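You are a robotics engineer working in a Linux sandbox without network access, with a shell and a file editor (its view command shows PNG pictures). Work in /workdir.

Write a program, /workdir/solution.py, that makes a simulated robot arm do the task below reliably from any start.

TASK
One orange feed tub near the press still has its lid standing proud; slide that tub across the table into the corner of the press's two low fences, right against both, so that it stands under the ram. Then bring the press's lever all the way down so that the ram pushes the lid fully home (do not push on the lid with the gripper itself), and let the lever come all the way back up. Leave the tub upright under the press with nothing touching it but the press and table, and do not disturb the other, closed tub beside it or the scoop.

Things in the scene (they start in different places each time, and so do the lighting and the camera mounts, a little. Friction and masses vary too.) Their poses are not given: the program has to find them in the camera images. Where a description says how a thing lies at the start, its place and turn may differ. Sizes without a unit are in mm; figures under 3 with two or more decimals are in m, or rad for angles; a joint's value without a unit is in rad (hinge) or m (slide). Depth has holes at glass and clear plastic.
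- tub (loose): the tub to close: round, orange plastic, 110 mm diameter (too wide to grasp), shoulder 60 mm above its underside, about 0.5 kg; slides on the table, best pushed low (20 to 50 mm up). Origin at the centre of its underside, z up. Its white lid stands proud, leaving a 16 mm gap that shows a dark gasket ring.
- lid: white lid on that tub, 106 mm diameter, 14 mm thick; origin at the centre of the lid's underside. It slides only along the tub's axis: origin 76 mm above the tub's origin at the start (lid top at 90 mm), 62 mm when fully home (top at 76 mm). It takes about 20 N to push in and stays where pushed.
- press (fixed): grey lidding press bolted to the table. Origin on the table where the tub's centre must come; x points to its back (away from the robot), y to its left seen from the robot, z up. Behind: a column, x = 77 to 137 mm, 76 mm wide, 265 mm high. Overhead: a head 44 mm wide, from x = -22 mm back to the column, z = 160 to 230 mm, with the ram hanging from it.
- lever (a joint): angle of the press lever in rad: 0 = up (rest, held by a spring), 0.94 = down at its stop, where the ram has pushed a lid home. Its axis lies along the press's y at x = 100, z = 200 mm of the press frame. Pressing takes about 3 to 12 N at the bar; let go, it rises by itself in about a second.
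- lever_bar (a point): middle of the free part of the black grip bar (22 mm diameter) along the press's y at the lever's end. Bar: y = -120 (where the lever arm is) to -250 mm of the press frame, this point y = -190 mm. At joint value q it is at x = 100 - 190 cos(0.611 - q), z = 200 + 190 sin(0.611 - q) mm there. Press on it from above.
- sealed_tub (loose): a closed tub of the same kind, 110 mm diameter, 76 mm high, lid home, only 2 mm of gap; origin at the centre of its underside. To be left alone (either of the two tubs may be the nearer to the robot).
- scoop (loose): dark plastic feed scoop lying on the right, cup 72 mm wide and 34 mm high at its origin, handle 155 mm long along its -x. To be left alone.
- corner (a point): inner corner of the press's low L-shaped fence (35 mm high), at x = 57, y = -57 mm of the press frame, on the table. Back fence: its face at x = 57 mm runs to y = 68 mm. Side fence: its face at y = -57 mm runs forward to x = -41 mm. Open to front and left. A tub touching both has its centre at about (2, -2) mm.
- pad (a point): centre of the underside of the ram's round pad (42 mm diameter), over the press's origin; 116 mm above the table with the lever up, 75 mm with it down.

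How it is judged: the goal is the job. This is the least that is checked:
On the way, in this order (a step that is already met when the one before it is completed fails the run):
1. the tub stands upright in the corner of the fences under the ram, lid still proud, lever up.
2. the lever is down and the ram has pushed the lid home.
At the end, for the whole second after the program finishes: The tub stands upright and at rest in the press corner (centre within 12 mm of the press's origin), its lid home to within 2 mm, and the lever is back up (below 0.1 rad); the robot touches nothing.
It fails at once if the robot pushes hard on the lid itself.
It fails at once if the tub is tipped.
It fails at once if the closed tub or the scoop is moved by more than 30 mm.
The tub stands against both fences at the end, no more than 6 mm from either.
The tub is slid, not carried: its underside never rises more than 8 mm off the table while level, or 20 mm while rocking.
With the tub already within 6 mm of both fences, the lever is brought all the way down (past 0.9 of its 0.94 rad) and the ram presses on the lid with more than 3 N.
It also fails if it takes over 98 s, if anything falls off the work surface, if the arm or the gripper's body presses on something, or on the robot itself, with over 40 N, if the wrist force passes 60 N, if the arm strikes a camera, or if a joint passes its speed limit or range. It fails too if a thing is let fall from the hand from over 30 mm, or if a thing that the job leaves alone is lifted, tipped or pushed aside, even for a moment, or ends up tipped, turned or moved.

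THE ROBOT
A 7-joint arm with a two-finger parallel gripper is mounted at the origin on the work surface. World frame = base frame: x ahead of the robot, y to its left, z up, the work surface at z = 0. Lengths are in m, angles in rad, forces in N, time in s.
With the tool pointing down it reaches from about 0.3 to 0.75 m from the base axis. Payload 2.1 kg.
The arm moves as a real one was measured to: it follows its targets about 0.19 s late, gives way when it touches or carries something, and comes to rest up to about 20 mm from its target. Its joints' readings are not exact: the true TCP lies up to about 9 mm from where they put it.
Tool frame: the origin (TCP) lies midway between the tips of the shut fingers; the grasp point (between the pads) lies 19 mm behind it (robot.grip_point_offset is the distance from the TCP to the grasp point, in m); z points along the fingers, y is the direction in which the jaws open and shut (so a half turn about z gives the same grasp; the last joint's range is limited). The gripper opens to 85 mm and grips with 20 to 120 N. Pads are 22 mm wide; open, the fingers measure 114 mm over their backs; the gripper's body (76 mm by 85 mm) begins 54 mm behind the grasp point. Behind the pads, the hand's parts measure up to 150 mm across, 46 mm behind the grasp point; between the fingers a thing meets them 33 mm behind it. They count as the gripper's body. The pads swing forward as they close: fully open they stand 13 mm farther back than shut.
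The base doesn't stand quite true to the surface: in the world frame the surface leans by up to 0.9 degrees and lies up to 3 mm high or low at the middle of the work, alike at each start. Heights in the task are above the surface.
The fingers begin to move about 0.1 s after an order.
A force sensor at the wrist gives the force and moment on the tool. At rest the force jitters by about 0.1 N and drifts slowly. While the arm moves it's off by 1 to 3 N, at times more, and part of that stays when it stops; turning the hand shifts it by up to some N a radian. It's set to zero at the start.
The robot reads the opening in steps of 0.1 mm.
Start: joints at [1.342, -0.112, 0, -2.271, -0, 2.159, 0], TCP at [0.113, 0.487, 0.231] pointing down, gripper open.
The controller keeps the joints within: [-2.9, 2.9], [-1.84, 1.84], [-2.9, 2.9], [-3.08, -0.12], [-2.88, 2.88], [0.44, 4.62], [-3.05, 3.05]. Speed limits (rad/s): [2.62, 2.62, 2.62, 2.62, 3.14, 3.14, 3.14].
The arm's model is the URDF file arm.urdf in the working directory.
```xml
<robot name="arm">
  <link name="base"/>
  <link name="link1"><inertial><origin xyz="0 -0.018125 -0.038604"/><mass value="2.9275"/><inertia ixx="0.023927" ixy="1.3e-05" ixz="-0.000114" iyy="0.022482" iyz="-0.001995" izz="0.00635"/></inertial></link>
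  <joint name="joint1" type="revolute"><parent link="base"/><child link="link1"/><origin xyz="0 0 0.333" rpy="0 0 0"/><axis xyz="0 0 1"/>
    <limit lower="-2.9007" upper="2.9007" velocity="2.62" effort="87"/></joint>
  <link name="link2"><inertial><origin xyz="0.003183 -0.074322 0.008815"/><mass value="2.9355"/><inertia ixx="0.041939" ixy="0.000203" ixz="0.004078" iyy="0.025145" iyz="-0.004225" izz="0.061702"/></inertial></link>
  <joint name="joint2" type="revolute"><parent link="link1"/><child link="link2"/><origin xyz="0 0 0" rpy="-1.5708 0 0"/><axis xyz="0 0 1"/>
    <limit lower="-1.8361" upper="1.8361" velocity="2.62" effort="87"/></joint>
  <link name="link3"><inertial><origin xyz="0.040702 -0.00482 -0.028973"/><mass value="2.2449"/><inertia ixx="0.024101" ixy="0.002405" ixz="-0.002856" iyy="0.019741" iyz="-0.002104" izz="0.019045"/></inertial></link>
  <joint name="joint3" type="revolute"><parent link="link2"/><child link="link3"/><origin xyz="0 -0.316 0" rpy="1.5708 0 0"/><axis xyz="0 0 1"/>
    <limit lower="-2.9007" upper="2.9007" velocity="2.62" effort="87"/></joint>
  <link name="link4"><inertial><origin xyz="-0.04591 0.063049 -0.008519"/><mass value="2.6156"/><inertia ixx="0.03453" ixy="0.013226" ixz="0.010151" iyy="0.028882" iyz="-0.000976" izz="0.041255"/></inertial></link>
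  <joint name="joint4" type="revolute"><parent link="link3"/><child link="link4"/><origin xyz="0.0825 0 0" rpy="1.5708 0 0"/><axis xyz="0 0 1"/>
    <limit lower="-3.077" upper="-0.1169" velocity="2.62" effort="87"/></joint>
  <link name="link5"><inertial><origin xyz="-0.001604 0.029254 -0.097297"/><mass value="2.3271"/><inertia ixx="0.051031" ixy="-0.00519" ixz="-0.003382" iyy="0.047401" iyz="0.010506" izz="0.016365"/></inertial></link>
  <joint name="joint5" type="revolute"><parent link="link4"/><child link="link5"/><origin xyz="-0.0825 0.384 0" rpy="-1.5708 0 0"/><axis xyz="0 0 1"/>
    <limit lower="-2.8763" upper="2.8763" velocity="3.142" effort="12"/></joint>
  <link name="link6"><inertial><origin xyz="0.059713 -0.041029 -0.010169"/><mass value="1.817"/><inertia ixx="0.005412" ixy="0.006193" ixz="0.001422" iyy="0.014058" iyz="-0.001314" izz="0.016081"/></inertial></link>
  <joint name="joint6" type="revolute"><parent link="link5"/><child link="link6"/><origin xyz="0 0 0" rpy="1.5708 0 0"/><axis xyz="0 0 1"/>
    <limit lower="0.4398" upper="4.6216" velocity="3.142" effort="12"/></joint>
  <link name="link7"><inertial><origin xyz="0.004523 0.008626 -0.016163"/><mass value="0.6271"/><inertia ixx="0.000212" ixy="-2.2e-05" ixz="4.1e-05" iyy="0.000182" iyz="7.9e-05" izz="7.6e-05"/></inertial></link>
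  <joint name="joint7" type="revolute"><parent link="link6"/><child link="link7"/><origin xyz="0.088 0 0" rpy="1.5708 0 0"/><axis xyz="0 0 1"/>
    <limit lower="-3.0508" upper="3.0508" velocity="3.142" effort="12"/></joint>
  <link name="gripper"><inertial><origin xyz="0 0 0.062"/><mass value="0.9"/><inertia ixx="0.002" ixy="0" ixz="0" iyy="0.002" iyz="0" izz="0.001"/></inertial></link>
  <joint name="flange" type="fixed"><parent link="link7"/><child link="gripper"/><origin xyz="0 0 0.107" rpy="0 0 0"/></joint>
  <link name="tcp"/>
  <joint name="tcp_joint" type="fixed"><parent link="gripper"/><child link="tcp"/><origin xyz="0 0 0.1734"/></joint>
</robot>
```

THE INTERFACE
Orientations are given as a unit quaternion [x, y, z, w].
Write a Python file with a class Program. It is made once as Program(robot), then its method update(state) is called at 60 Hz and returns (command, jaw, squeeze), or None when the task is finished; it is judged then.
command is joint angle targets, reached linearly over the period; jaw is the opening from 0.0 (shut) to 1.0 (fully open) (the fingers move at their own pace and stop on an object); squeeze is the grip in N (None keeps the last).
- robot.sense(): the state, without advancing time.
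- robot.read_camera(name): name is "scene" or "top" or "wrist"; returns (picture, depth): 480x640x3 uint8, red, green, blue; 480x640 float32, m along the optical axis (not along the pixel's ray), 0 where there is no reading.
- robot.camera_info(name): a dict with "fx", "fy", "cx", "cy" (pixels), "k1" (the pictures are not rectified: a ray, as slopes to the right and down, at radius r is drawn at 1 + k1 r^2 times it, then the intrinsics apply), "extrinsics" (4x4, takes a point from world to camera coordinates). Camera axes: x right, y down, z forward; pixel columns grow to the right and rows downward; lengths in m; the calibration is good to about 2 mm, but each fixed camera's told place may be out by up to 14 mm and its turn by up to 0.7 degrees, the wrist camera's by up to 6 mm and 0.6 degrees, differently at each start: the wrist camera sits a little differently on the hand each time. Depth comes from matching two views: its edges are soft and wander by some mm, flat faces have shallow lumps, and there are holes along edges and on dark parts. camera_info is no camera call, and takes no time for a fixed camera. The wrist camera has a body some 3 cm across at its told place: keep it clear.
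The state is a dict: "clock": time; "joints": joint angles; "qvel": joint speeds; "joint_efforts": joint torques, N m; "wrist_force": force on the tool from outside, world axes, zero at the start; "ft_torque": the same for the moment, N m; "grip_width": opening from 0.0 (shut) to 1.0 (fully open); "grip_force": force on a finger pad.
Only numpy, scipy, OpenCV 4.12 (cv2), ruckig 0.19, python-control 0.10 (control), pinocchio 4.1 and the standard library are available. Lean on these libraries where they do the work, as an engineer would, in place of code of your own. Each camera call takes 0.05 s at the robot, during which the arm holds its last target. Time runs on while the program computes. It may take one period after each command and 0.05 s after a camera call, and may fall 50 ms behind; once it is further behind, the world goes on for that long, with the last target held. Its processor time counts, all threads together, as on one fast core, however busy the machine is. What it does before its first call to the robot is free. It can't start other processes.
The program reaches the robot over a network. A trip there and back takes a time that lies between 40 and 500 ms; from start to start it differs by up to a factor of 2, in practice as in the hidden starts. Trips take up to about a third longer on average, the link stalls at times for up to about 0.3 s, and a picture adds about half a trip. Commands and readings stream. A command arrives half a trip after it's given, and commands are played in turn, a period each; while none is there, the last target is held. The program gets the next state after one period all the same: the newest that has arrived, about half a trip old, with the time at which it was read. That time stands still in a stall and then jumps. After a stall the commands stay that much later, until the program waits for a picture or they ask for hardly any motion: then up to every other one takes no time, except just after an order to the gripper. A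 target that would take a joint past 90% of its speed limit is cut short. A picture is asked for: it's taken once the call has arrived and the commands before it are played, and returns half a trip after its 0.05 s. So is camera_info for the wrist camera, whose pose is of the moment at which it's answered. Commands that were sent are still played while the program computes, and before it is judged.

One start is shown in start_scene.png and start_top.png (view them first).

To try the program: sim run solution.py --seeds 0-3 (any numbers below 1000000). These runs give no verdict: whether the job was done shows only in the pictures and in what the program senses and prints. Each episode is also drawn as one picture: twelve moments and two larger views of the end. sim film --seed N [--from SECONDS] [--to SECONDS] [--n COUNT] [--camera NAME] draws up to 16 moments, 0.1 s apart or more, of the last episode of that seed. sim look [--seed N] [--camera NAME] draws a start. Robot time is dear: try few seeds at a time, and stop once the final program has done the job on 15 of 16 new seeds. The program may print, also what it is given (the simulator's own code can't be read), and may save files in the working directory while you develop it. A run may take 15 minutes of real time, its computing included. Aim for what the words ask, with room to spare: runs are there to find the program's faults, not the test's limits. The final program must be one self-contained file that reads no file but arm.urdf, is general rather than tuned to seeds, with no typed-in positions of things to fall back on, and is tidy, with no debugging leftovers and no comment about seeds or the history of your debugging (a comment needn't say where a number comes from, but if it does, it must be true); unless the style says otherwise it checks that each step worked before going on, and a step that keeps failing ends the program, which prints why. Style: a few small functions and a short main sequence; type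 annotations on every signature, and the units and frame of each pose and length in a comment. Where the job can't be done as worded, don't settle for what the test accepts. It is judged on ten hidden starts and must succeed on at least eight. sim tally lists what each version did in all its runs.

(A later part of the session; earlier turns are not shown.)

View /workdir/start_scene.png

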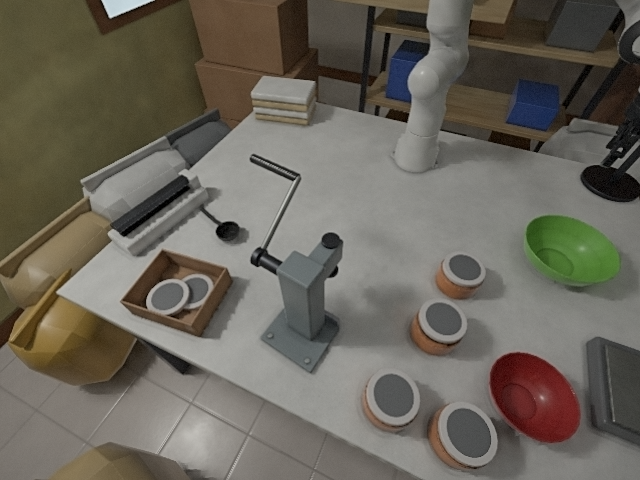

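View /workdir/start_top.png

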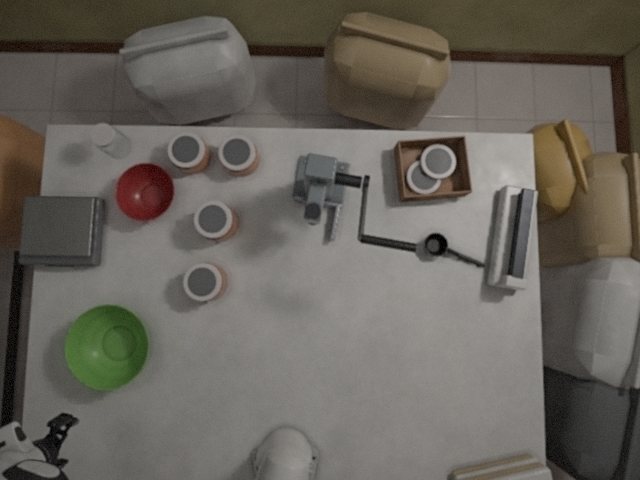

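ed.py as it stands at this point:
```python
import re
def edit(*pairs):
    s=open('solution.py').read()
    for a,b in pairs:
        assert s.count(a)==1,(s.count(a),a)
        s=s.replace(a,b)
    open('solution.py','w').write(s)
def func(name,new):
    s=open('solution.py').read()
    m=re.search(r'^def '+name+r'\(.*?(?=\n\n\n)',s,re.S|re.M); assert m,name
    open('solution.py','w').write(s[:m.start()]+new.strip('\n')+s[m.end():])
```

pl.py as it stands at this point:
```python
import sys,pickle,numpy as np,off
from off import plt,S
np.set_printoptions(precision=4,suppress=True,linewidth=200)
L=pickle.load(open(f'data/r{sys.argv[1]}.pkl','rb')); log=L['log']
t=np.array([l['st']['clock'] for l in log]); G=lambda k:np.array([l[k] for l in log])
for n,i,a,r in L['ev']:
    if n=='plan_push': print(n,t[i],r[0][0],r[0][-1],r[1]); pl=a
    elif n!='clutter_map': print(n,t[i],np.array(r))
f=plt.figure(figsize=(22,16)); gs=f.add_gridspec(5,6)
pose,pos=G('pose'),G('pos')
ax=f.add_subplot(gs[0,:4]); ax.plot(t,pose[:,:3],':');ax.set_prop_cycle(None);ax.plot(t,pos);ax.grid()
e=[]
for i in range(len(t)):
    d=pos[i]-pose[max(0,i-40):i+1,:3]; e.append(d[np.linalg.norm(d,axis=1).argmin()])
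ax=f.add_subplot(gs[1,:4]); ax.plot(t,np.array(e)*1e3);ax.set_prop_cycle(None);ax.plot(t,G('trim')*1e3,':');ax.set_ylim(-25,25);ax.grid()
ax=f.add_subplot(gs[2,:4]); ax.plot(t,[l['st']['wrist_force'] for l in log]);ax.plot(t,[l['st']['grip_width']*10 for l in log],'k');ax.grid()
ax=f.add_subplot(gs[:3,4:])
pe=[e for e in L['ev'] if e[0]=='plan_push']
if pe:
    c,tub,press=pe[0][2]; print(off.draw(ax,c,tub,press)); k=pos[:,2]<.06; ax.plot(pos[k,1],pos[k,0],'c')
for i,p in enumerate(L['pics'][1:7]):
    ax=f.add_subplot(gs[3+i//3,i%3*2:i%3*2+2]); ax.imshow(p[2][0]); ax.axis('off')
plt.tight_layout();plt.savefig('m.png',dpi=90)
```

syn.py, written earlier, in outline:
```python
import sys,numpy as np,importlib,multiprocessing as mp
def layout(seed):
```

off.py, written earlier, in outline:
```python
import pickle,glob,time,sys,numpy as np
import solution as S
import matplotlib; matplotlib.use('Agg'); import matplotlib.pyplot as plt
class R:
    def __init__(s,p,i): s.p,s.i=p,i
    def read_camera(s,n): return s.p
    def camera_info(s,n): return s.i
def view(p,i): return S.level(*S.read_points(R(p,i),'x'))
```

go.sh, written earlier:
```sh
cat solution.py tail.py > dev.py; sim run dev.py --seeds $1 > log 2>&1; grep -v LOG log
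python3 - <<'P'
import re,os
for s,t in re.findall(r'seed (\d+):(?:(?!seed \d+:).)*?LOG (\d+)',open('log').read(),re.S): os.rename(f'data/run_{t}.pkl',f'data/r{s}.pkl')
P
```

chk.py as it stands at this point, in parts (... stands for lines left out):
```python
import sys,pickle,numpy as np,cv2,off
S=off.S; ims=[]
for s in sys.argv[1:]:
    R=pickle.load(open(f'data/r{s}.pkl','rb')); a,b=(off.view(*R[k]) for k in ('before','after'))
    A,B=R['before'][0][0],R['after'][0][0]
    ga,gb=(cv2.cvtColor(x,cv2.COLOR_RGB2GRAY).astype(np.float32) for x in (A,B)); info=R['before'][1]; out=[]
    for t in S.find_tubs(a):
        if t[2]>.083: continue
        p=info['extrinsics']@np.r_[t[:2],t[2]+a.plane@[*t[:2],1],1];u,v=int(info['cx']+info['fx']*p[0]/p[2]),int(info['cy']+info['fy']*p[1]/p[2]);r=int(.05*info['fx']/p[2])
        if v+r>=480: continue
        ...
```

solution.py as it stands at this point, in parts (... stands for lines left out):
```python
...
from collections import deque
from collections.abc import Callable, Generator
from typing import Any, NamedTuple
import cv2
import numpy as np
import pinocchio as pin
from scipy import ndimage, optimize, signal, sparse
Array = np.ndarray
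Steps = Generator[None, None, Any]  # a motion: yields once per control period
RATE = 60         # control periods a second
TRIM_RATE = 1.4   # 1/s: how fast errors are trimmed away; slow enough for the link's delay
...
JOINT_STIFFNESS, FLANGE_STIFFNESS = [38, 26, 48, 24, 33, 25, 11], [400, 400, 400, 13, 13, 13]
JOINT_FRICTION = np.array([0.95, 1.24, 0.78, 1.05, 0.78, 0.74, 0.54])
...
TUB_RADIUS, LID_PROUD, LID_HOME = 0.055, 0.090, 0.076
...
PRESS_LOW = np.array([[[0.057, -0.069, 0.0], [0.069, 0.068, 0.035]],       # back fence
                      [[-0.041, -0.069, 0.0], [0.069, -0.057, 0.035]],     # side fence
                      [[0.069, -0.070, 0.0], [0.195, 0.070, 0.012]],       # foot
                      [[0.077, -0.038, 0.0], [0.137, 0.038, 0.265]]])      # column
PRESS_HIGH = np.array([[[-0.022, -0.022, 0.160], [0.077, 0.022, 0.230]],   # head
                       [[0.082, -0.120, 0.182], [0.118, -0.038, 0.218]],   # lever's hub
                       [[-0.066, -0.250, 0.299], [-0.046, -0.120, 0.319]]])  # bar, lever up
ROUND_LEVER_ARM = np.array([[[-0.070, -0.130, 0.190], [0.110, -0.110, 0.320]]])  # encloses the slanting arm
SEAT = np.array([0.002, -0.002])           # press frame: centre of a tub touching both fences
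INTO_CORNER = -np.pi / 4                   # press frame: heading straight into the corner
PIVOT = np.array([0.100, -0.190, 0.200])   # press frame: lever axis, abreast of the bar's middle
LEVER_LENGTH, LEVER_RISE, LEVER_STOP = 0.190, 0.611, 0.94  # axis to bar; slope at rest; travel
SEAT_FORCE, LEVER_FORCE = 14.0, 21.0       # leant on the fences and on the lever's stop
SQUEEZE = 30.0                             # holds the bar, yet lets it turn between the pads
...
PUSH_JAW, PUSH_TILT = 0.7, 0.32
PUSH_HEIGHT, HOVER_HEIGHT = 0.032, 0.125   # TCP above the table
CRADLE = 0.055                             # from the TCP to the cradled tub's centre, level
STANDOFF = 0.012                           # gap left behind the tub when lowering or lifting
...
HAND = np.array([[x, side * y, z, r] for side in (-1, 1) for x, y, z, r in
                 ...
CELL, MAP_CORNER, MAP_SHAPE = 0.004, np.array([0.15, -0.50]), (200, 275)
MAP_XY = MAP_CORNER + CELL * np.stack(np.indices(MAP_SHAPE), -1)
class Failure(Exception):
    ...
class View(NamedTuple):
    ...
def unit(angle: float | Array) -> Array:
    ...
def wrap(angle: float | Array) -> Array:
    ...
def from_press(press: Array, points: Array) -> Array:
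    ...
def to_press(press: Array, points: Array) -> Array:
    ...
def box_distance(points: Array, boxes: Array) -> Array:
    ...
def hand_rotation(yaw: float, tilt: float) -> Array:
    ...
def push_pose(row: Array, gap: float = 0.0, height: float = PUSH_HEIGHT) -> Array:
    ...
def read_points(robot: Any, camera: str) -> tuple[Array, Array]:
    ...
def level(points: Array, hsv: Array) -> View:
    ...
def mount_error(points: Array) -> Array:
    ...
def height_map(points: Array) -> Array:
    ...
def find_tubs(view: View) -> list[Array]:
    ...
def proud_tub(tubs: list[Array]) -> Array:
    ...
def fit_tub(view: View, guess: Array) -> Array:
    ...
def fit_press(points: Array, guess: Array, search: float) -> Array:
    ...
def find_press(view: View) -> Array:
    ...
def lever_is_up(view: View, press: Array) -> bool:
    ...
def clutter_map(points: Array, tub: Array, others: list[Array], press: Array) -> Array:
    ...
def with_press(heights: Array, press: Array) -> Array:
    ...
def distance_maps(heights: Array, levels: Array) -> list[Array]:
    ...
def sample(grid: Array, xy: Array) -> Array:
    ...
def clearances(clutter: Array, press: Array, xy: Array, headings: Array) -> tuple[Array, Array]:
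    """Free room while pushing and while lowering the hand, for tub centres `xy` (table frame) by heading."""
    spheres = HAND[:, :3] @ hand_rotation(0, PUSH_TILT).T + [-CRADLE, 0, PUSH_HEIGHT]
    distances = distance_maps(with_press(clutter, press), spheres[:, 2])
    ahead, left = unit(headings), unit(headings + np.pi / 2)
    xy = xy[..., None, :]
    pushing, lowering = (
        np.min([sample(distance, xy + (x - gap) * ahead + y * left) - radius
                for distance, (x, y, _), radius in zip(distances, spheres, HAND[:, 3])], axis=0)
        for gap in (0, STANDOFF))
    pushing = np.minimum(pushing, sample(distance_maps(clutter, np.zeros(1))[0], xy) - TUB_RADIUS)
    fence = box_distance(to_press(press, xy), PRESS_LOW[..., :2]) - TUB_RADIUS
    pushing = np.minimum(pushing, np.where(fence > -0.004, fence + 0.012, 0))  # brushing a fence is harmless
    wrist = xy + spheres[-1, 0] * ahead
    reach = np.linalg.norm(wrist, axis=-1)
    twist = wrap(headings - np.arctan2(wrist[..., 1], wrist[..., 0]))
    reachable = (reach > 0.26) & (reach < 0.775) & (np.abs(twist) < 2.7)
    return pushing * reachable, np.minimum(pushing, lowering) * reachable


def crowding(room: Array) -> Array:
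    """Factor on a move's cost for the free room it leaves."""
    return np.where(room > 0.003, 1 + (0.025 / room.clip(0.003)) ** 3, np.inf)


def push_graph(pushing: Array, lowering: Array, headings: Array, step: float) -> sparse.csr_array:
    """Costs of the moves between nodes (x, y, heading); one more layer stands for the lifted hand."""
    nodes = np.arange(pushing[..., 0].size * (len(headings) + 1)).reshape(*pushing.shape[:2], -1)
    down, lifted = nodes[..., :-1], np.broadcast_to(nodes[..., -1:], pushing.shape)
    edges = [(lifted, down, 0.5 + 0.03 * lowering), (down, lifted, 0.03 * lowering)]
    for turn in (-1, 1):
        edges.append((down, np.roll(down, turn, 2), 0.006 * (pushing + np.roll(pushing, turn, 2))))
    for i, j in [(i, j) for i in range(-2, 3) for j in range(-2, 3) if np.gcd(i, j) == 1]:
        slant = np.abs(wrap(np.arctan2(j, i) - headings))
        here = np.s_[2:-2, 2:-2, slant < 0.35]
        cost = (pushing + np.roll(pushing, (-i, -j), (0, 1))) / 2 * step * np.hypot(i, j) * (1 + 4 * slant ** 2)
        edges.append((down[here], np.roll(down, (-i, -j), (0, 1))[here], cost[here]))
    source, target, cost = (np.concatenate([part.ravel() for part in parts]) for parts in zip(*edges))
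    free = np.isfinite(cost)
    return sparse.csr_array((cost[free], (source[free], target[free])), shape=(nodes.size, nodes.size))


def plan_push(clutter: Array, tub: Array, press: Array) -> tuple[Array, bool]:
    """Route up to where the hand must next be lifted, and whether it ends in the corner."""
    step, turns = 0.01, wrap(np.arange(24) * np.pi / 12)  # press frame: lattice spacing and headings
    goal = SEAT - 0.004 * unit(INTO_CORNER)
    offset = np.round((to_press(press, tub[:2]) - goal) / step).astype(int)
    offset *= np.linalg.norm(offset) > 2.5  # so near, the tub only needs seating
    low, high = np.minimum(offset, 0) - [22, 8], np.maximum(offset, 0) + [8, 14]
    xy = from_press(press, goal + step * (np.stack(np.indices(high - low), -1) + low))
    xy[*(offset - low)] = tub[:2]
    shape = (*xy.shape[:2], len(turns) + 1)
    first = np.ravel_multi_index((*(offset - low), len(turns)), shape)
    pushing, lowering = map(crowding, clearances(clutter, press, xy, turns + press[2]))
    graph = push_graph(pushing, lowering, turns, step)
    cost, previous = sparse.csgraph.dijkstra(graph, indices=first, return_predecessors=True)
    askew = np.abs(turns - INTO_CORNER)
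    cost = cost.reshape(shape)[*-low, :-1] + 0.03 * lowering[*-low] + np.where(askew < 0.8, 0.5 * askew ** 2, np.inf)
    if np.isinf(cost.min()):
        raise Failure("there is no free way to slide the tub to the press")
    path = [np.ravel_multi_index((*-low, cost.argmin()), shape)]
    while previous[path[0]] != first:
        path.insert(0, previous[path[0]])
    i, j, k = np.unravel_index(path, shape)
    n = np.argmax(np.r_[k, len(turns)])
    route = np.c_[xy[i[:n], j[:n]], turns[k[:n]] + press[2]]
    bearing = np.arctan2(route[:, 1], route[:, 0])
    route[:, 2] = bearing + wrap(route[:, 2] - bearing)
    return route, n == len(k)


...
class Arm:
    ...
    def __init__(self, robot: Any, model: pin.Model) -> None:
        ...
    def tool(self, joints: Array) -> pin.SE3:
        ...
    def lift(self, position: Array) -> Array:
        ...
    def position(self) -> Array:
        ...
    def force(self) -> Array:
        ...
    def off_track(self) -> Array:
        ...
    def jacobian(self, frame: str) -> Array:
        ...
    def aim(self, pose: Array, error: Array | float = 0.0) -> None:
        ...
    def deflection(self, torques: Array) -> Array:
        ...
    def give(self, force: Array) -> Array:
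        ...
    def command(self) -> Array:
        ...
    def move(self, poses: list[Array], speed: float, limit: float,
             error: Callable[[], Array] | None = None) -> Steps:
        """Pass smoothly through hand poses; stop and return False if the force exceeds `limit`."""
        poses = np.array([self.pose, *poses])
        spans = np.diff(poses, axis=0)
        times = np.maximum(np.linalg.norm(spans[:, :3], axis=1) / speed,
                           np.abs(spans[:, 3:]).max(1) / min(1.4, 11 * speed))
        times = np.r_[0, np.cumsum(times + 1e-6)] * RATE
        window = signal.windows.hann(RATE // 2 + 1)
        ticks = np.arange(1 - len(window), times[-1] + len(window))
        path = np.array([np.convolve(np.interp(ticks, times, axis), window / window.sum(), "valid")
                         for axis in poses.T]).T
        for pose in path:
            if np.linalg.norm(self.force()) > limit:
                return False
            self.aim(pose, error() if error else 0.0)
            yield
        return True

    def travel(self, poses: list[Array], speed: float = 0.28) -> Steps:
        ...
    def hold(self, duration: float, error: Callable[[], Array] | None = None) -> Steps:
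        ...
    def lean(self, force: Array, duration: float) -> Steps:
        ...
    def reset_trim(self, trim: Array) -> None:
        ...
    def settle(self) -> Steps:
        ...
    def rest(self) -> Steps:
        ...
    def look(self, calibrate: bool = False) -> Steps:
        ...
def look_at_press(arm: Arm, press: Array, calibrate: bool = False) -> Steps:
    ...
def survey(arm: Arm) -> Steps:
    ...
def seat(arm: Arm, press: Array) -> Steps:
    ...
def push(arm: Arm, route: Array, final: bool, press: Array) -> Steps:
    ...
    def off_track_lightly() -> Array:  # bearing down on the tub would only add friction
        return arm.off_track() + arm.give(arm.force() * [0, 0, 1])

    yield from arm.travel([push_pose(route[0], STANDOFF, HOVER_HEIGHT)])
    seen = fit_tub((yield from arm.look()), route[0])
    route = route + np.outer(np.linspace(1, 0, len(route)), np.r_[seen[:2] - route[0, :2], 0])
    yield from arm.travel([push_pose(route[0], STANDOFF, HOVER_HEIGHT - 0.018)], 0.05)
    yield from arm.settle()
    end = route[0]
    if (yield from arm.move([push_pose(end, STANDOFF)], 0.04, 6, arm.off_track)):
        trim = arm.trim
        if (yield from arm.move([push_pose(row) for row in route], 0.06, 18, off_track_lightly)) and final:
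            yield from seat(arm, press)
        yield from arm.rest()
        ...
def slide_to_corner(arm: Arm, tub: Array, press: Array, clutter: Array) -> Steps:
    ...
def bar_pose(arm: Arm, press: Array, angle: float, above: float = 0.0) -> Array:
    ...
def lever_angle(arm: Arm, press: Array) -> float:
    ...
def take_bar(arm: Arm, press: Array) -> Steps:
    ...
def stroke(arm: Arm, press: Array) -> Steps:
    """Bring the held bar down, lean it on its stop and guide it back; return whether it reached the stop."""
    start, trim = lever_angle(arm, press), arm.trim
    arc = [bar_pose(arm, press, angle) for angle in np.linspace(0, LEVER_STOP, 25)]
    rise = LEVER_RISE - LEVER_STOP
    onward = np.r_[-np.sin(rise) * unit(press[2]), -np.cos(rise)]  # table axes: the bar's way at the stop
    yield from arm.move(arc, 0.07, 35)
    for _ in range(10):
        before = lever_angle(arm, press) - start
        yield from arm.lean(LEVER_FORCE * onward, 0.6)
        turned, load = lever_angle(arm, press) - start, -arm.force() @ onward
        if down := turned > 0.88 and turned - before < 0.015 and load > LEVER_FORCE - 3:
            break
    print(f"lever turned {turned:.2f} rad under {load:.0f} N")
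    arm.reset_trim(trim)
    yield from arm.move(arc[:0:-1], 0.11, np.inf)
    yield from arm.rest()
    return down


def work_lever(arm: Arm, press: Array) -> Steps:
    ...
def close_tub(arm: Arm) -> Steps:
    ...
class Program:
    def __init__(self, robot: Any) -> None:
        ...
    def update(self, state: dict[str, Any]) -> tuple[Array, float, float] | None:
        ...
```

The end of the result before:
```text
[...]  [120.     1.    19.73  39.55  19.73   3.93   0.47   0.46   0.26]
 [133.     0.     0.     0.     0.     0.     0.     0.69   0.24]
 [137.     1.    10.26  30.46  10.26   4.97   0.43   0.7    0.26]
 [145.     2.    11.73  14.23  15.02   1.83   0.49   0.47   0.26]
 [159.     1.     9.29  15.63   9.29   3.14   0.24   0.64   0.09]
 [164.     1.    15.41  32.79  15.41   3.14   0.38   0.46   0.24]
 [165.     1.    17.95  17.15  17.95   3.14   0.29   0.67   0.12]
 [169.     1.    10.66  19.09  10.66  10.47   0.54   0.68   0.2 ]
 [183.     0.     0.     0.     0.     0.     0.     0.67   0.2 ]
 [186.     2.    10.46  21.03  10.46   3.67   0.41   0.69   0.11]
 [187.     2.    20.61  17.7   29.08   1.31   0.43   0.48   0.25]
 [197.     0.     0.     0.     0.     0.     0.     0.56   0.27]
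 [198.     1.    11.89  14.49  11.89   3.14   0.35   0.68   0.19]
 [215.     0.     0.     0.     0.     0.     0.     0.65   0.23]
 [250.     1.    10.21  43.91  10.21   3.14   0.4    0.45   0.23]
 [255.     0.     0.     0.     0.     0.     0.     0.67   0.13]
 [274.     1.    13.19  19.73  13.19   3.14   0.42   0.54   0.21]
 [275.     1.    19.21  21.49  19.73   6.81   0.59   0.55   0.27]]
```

```bash
cd /workdir; export OMP_NUM_THREADS=1 OPENBLAS_NUM_THREADS=1
python3 - <<'E'
from ed import *
edit(('reach < 0.775','reach < 0.79'),
('slant < 0.35]','slant < 0.47]'),
('''        cost = (pushing + np.roll(pushing, (-i, -j), (0, 1))) / 2 * step * np.hypot(i, j) * (1 + 4 * slant ** 2)
''','''        effort = step * np.hypot(i, j) * (1 + 4 * slant ** 2 + (slant / 0.4) ** 8)  # keeps it in the cradle
        cost = (pushing + np.roll(pushing, (-i, -j), (0, 1))) / 2 * effort
'''),
('''    for turn in (-1, 1):
        edges.append((down, np.roll(down, turn, 2), 0.006 * (pushing + np.roll(pushing, turn, 2))))
''','''    turning = pushing ** 1.5  # the hand strays most while it swings round the tub
    for turn in (-1, 1):
        edges.append((down, np.roll(down, turn, 2), 0.012 * (turning + np.roll(turning, turn, 2))))
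'''),
('np.where(room > 0.003, 1 + (0.025 / room.clip(0.003)) ** 3, np.inf)','np.where(room > 0.004, 1 + (0.025 / room.clip(0.004)) ** 3, np.inf)'),
('min(1.4, 11 * speed)','min(1.4, 7.5 * speed)'),
)
E
python3 syn.py; python3 pl.py 115 | tail -1
python3 - <<'E'
import syn,off,pickle,numpy as np
from off import plt,S
f,a=plt.subplots(3,5,figsize=(22,11));a=a.ravel()
for ax,s in zip(a,(115,1,105,6,12)):
    R=pickle.load(open(f'data/r{s}.pkl','rb'));print(s,off.draw(ax,*[e for e in R['ev'] if e[0]=='plan_push'][0][2]));ax.set_title(s)
for ax,s in zip(a[5:],(5,7,11,25,27,30,62,133,197,169)):
    print(s,off.draw(ax,*syn.layout(s)));ax.set_title(f'syn{s}')
plt.tight_layout();plt.savefig('m.png',dpi=90)
E
```

View /workdir/m.png

```text
legs [  6 277  16   1] room<10 5 room<15 25 low<10 5 turn room<20 28 rot>3 2 median rot 1.0471975511965987
[[  5.     0.     0.     0.     0.     0.     0.     0.65   0.23]
 [  7.     2.    13.71  11.98  13.71   1.57   0.22   0.67   0.21]
 [ 22.     1.     9.6   15.46   9.6    5.24   0.59   0.47   0.27]
 [ 25.     0.     0.     0.     0.     0.     0.     0.64   0.27]
 [ 27.     0.     0.     0.     0.     0.     0.     0.66   0.28]
 [ 30.     0.     0.     0.     0.     0.     0.     0.69   0.09]
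 [ 32.     2.     7.38  13.82  18.18   1.57   0.34   0.64   0.28]
 [ 62.     2.    13.08  10.19  13.08   2.09   0.26   0.69   0.19]
 [ 76.     2.     5.25   6.41   5.25   2.62   0.46   0.61   0.2 ]
 [ 82.     2.    17.84  10.96  17.84   2.62   0.33   0.66   0.27]
 [120.     2.    28.01  30.22  42.98   1.57   0.48   0.46   0.26]
 [145.     2.    11.73  14.23  38.27   1.31   0.5    0.47   0.26]
 [159.     2.    15.18  14.35  15.4    2.09   0.24   0.64   0.09]
 [164.     2.    23.98  20.85  39.62   1.31   0.38   0.46   0.24]
 [169.     1.    14.97  15.72  20.2    3.4    0.44   0.68   0.2 ]
 [183.     0.     0.     0.     0.     0.     0.     0.67   0.2 ]
 [187.     2.    20.61  17.7   42.56   1.31   0.46   0.48   0.25]
 [197.     0.     0.     0.     0.     0.     0.     0.56   0.27]
 [198.     2.    16.68   9.09  35.43   1.57   0.35   0.68   0.19]
 [215.     3.     9.29  10.22  11.48   2.88   0.36   0.65   0.23]
 [248.     2.    29.33  29.61  36.8    1.05   0.37   0.46   0.26]
 [250.     2.    19.33  12.37  24.83   1.57   0.44   0.45   0.23]
 [274.     2.    19.83  14.53  29.65   1.83   0.43   0.54   0.21]
 [275.     2.    19.21  19.52  24.91   2.09   0.56   0.55   0.27]
 [296.     1.     5.03   6.21  15.26   0.79   0.31   0.64   0.16]
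 [298.     2.    18.11  16.25  26.76   1.83   0.45   0.65   0.27]]
 [t0.50 low 36 push 13 h0 -86]
115  [t0.48 low 36 push 13 h0 -86]
1  [t0.47 low 6 push 15 h0 157] [t0.46 low 40 push 15 h0 -113]
105  [t0.42 low 27 push 14 h0 -42] [t0.38 low 14 push 16 h0 -42]
6  [t0.48 low 16 push 15 h0 -120]
12  [t0.42 low 43 push 6 h0 -112]
5 there is no free way to slide the tub to the press
7  [t0.45 low 16 push 19 h0 -15] [t0.47 low 12 push 14 h0 -75]
11  [t0.45 low 17 push 15 h0 -90]
25 there is no free way to slide the tub to the press
27 there is no free way to slide the tub to the press
30 there is no free way to slide the tub to the press
62  [t0.42 low 37 push 37 h0 20] [t0.44 low 10 push 13 h0 -70]
133  [t0.41 low 19 push 12 h0 -80]
197 there is no free way to slide the tub to the press
169  [t0.49 low 15 push 15 h0 -1]
```

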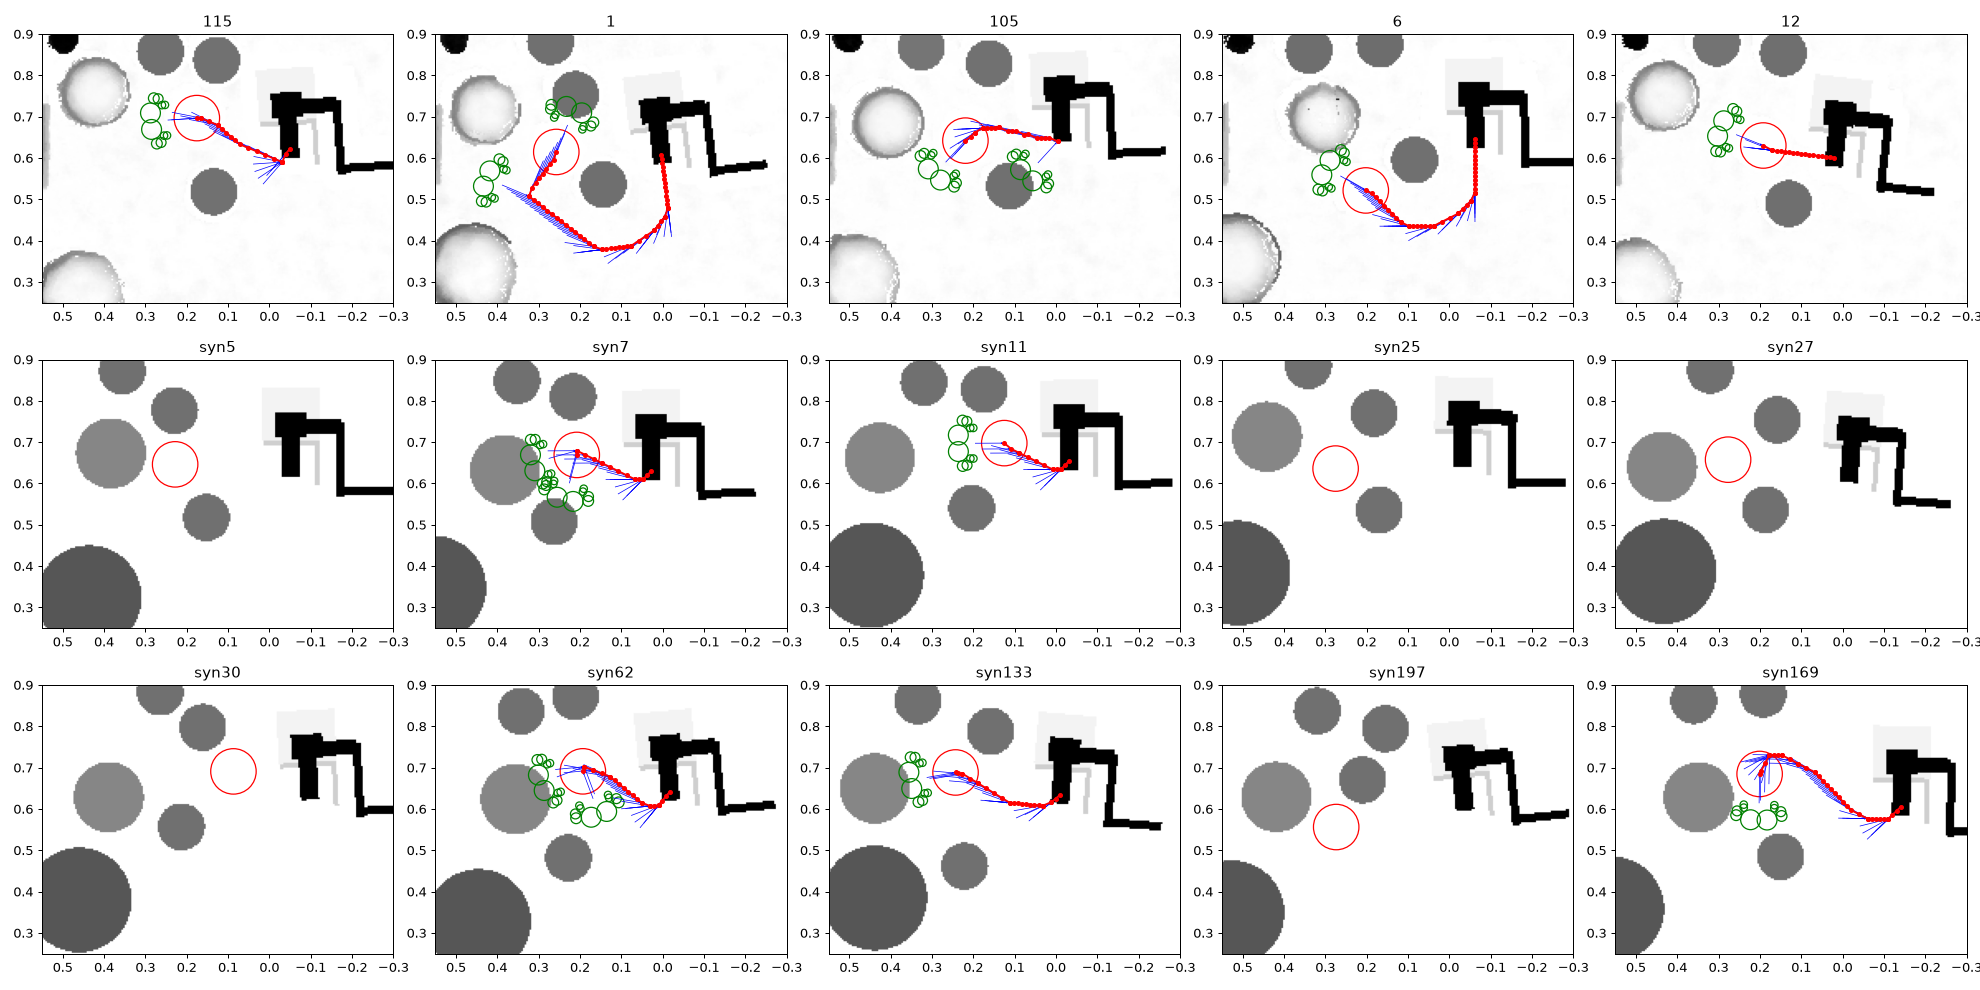

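```bash
cd /workdir; export OMP_NUM_THREADS=1 OPENBLAS_NUM_THREADS=1
python3 - <<'E'
from ed import *
edit(('    return route, n == len(k)\n','    return route, (i[n - 1], j[n - 1]) == (i[-1], j[-1])\n'))
E
for s in 115 105 12 1; do bash go.sh $s | grep -v -e drawn -e '^1 run'; done; python3 chk.py 115 105 12 1; cp m.png m2.png; sim tally | tail -1; python3 pl.py 115 | tail -1
```

View /workdir/m.png

```text
seed 115: ran (62.81 s, 1.13 s of it while the program computed)
  peaks (forces smoothed over 0.04 s; joint_speed as a share of its limit): {'wrist_N': 21.27, 'joint_speed': 0.57}
  printed:
    tub 0.1 mm from the back fence, 0.2 mm from the side fence
    lever turned 0.98 rad under 21 N
    lid's top at 75.3 mm
    done
seed 105: ran (69.18 s, 1.55 s of it while the program computed)
  peaks (forces smoothed over 0.04 s; joint_speed as a share of its limit): {'wrist_N': 20.51, 'joint_speed': 0.56}
  printed:
    tub 22.5 mm from the back fence, 17.6 mm from the side fence
    tub 0.1 mm from the back fence, -0.9 mm from the side fence
    lever turned 0.95 rad under 21 N
    lid's top at 75.8 mm
    done
seed 12: ran (55.48 s, 1.18 s of it while the program computed)
  peaks (forces smoothed over 0.04 s; joint_speed as a share of its limit): {'wrist_N': 21.91, 'joint_speed': 0.59}
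  printed:
    tub -0.8 mm from the back fence, 0.5 mm from the side fence
    lever turned 0.97 rad under 22 N
    lid's top at 76.3 mm
    done
seed 1: ran (93.37 s, 2.05 s of it while the program computed)
  peaks (forces smoothed over 0.04 s; joint_speed as a share of its limit): {'wrist_N': 20.48, 'joint_speed': 0.6}
  printed:
    tub 0.2 mm from the back fence, 0.5 mm from the side fence
    lever turned 0.95 rad under 20 N
    lid's top at 75.9 mm
    done
115 closed tubs moved mm [0.2, 0.2, 0.0] | F lower/lift 1.4 minfz -2.4 zmin 27 jmargin 0.28 [(36, 13, -45)] coarse press err [ 14. -16.  22.]
105 closed tubs moved mm [0.1, 0.0, 0.1] | F lower/lift 1.6 minfz -2.2 zmin 29 jmargin 0.43 [(27, 14, -105), (12, 16, -45)] coarse press err [ -7. -24.  56.]
12 closed tubs moved mm [0.1, 0.0, 0.0] | F lower/lift 1.2 minfz -2.2 zmin 27 jmargin 0.43 [(44, 8, -90)] coarse press err [ -0. -24. -30.]
1 closed tubs moved mm [0.0, 0.3, 0.0] | F lower/lift 2.0 minfz -2.1 zmin 27 jmargin 0.28 [(6, 15, 150), (37, 42, 165), (43, 15, 0)] coarse press err [ 19. -30.  41.]
The program as it stands hasn't run.
 [t0.53 low 36 push 13 h0 -86]
```

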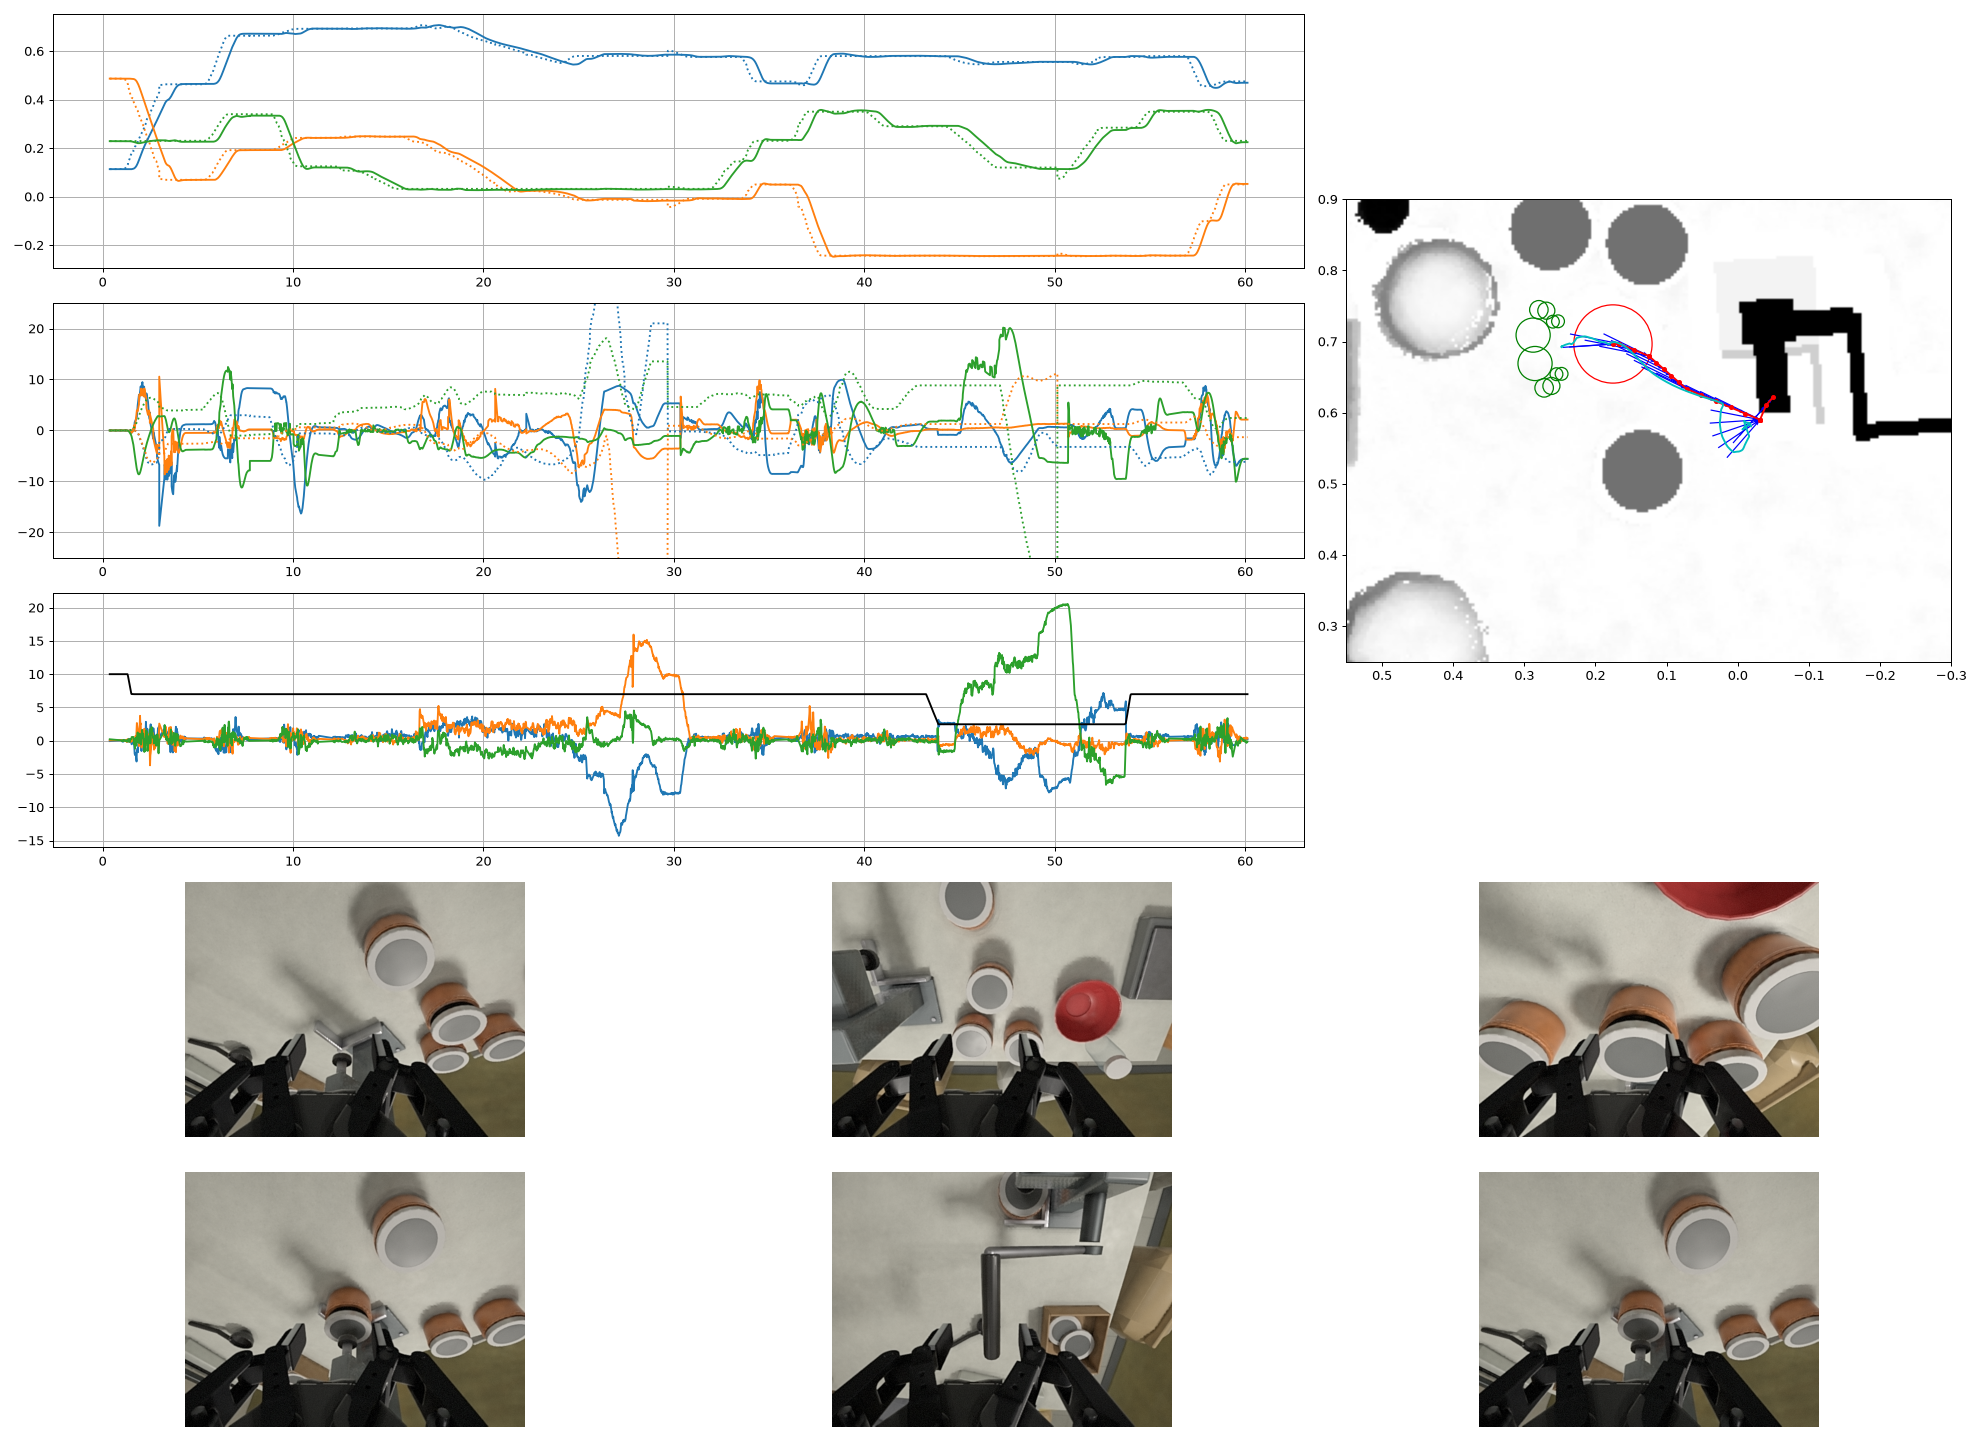

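```bash
cd /workdir; export OMP_NUM_THREADS=1 OPENBLAS_NUM_THREADS=1; sim tally | tail -2; python3 pl.py 1 | grep -e plan_push -e fit_tub
python3 - <<'E'
from ed import *
edit(('''        if (yield from arm.move([push_pose(row) for row in route], 0.06, 18, off_track_lightly)) and final:
            yield from seat(arm, press)
''','''        if (yield from arm.move([push_pose(row) for row in route], 0.06, 18, off_track_lightly)):
            yield from seat(arm, press) if final else arm.hold(1.5, off_track_lightly)
'''),('arc[:0:-1]','arc[:1:-1]'))
E
bash go.sh 1 | grep -v drawn; python3 pl.py 1 | grep -e plan_push -e fit_tub;  sim tally | tail -2
```

```text
version 10, dev.py: 4 runs, on seeds 1,12,105,115; peak wrist force 22 N, highest fall 0 mm, largest shift of a thing to be left alone 0 mm
The program as it stands hasn't run.
plan_push 6.7583 [0.6149 0.2577 2.7471] [0.5064 0.3231 2.7471] False
fit_tub 11.1417 [0.6101 0.2619 0.0904]
fit_tub 22.475 [0.5158 0.3154 0.0903]
plan_push 22.475 [0.5158 0.3154 3.0089] [0.4978 0.3119 3.0089] False
fit_tub 24.8333 [0.5156 0.3154 0.0904]
fit_tub 34.3833 [0.5069 0.3128 0.0902]
plan_push 34.3833 [ 0.5069  0.3128 -1.9653] [0.6084 0.0036 0.1291] True
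fit_tub 40.3417 [0.5078 0.3132 0.0904]
fit_tub 68.675 [0.6111 0.0018 0.09  ]
fit_tub 90.8583 [0.6112 0.0013 0.0759]
seed 1: ran (84.42 s, 1.69 s of it while the program computed)
  peaks (forces smoothed over 0.04 s; joint_speed as a share of its limit): {'wrist_N': 20.27, 'joint_speed': 0.61}
  printed:
    tub -0.5 mm from the back fence, 0.7 mm from the side fence
    lever turned 0.95 rad under 21 N
    lid's top at 75.9 mm
    done
1 run
plan_push 6.7583 [0.6149 0.2577 2.7471] [0.5064 0.3231 2.7471] False
fit_tub 11.1417 [0.6101 0.2619 0.0904]
fit_tub 23.9917 [0.5076 0.321  0.0902]
plan_push 23.9917 [ 0.5076  0.321  -1.9653] [0.6084 0.0036 0.1291] True
fit_tub 29.5917 [0.5083 0.3211 0.0903]
fit_tub 59.15 [0.6117 0.0021 0.0902]
fit_tub 81.8417 [0.6116 0.0009 0.0759]
version 11, dev.py: 1 runs, on seeds 1; peak wrist force 20 N, highest fall 0 mm, largest shift of a thing to be left alone 0 mm
The program as it stands hasn't run.
```

```bash
cd /workdir; for b in 200-203 204-207 208-211 212-215; do sim run solution.py --seeds $b | grep -v -e drawn -e printed | sed 's/(forces smoothed.*limit)//' | tr -s ' \n' ' ' | sed 's/seed /\nseed /g'; echo; t=$(sim tally | tail -1); echo "$t"; echo "$t" | grep -q 'alone 0 mm' || break; done
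```

```text

seed 200: ran (55.59 s, 1.16 s of it while the program computed) peaks : {'wrist_N': 23.45, 'joint_speed': 0.61} tub 1.5 mm from the back fence, 0.8 mm from the side fence lever turned 0.95 rad under 21 N lid's top at 76.2 mm done 
seed 201: ran (54.2 s, 1.13 s of it while the program computed) peaks : {'wrist_N': 21.61, 'joint_speed': 0.6} tub 0.2 mm from the back fence, -1.1 mm from the side fence lever turned 0.96 rad under 21 N lid's top at 75.9 mm done 
seed 202: ran (58.23 s, 1.11 s of it while the program computed) peaks : {'wrist_N': 19.33, 'joint_speed': 0.56} tub -0.2 mm from the back fence, -0.5 mm from the side fence lever turned 0.95 rad under 20 N lid's top at 76.1 mm done 
seed 203: ran (55.12 s, 1.18 s of it while the program computed) peaks : {'wrist_N': 21.39, 'joint_speed': 0.6} tub -1.3 mm from the back fence, -0.0 mm from the side fence lever turned 0.96 rad under 20 N lid's top at 75.4 mm done 4 run 
version 12, solution.py as it stands: 4 runs, on seeds 200-203; peak wrist force 23 N, highest fall 0 mm, largest shift of a thing to be left alone 0 mm

seed 204: ran (50.41 s, 1.1 s of it while the program computed) peaks : {'wrist_N': 20.09, 'joint_speed': 0.61} tub -0.8 mm from the back fence, -0.3 mm from the side fence lever turned 0.95 rad under 20 N lid's top at 75.6 mm done 
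seed 205: ran (59.03 s, 1.18 s of it while the program computed) peaks : {'wrist_N': 21.77, 'joint_speed': 0.6} tub -0.0 mm from the back fence, -0.1 mm from the side fence lever turned 0.96 rad under 20 N lid's top at 75.8 mm done 
seed 206: ran (56.18 s, 1.09 s of it while the program computed) peaks : {'wrist_N': 20.64, 'joint_speed': 0.55} tub -0.4 mm from the back fence, -0.2 mm from the side fence lever turned 0.95 rad under 21 N lid's top at 75.5 mm done 
seed 207: ran (59.08 s, 1.09 s of it while the program computed) peaks : {'wrist_N': 20.87, 'joint_speed': 0.6} tub 2.7 mm from the back fence, 0.7 mm from the side fence lever turned 0.97 rad under 20 N lid's top at 76.2 mm done 4 run 
version 12, solution.py as it stands: 8 runs, on seeds 200-207; peak wrist force 23 N, highest fall 0 mm, largest shift of a thing to be left alone 0 mm

seed 208: ran (58.48 s, 1.15 s of it while the program computed) peaks : {'wrist_N': 21.99, 'joint_speed': 0.52} tub -0.5 mm from the back fence, 0.5 mm from the side fence lever turned 0.97 rad under 21 N lid's top at 75.9 mm done 
seed 209: ran (57.75 s, 1.19 s of it while the program computed) peaks : {'wrist_N': 23.32, 'joint_speed': 0.57} tub 0.5 mm from the back fence, 0.5 mm from the side fence lever turned 0.96 rad under 21 N lid's top at 76.6 mm done 
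seed 210: ran (57.78 s, 1.13 s of it while the program computed) peaks : {'wrist_N': 22.24, 'joint_speed': 0.57} tub 1.1 mm from the back fence, -0.6 mm from the side fence lever turned 0.96 rad under 21 N lid's top at 76.4 mm done 
seed 211: ran (63.99 s, 1.18 s of it while the program computed) peaks : {'wrist_N': 23.85, 'joint_speed': 0.39} tub -0.5 mm from the back fence, 0.3 mm from the side fence lever turned 0.96 rad under 24 N lid's top at 76.1 mm done 4 run 
version 12, solution.py as it stands: 12 runs, on seeds 200-211; peak wrist force 24 N, highest fall 0 mm, largest shift of a thing to be left alone 0 mm

seed 212: ran (62.48 s, 1.24 s of it while the program computed) peaks : {'wrist_N': 23.41, 'joint_speed': 0.58} tub 2.6 mm from the back fence, 0.2 mm from the side fence lever turned 0.93 rad under 22 N lid's top at 77.0 mm done 
seed 213: ran (54.69 s, 1.07 s of it while the program computed) peaks : {'wrist_N': 21.2, 'joint_speed': 0.58} tub -0.6 mm from the back fence, -0.3 mm from the side fence lever turned 0.98 rad under 20 N lid's top at 75.9 mm done 
seed 214: ran (59.35 s, 1.09 s of it while the program computed) peaks : {'wrist_N': 21.16, 'joint_speed': 0.59} tub 0.1 mm from the back fence, -0.0 mm from the side fence lever turned 0.94 rad under 21 N lid's top at 76.5 mm done 
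seed 215: ran (53.33 s, 1.14 s of it while the program computed) peaks : {'wrist_N': 20.98, 'joint_speed': 0.61} tub -0.7 mm from the back fence, 0.3 mm from the side fence lever turned 0.95 rad under 21 N lid's top at 76.2 mm done 4 run 
version 12, solution.py as it stands: 16 runs, on seeds 200-215; peak wrist force 24 N, highest fall 0 mm, largest shift of a thing to be left alone 0 mm
```

```bash
cd /workdir; cp $(ls -t pics/film_*_212.png | head -1) m.png; python3 - <<'E'
import ast
s=open('solution.py').read();t=ast.parse(s)
names={n.id for n in ast.walk(t) if isinstance(n,ast.Name) and isinstance(n.ctx,ast.Load)}|{n.attr for n in ast.walk(t) if isinstance(n,ast.Attribute)}
for n in ast.walk(t):
    if isinstance(n,ast.FunctionDef):
        if n.returns is None or any(a.annotation is None and a.arg!='self' for a in n.args.args): print('unannotated',n.name)
        if n.name not in names: print('unused',n.name)
    if isinstance(n,ast.alias) and (n.asname or n.name) not in names: print('import',n.name)
print(len(s.splitlines()),'lines; seed' , 'seed' in s)
E
mkdir -p dev; mv cap.py ex.py dbg.py dev.py ed.py kin.py off.py pl.py chk.py syn.py tail.py util.py v*.py go.sh log m2.png data dev/; ls
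```

View /workdir/m.png

```text
unused __init__
unused __init__
unused update
671 lines; seed False
arm.urdf
dev
m.png
pics
solution.py
start_scene.png
start_top.png
```

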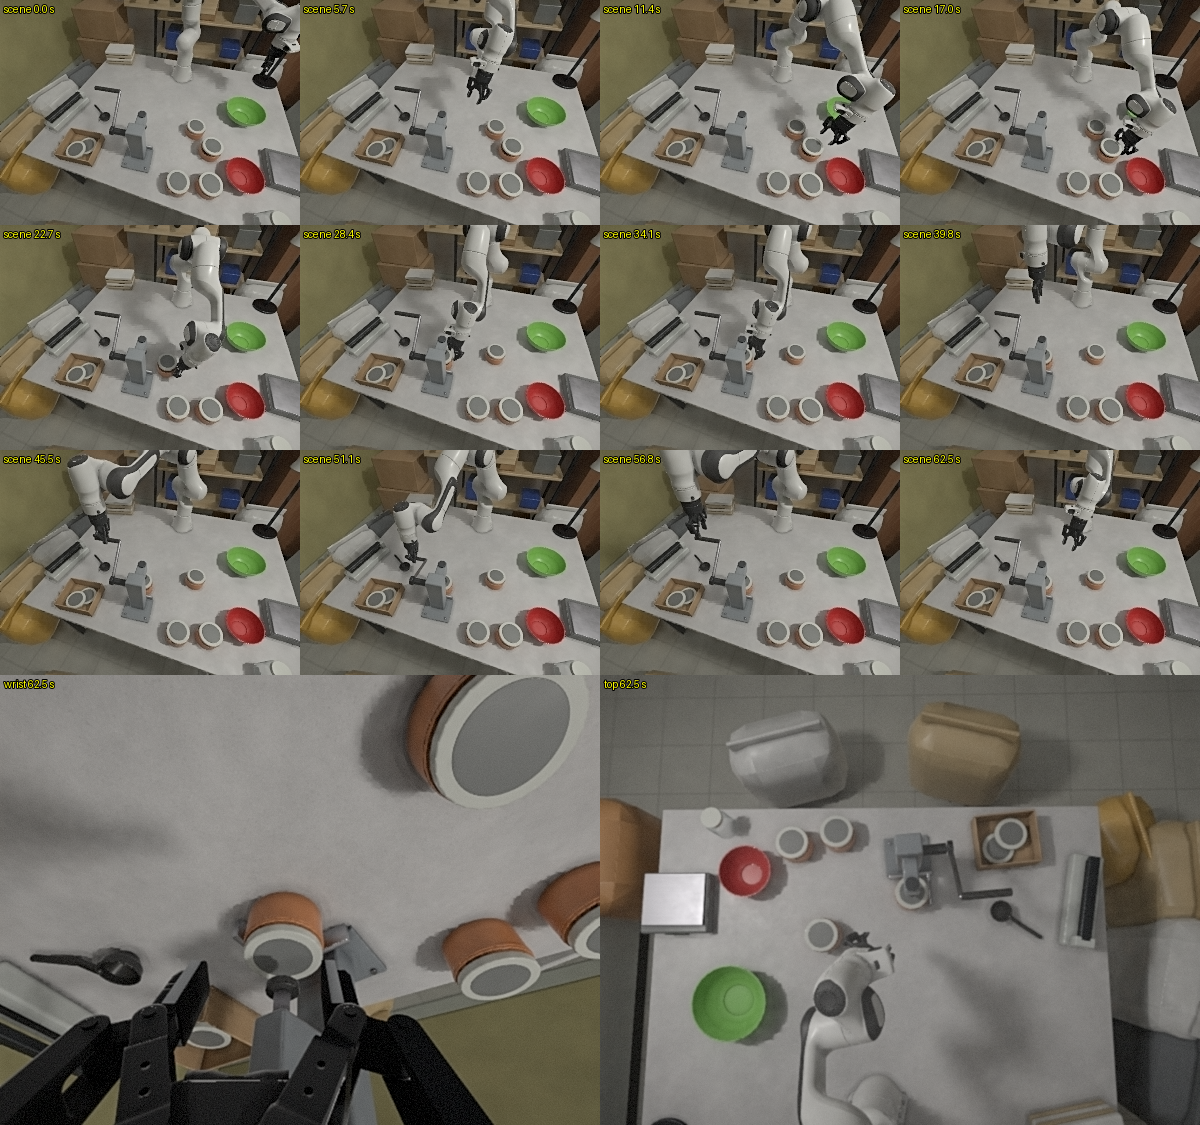

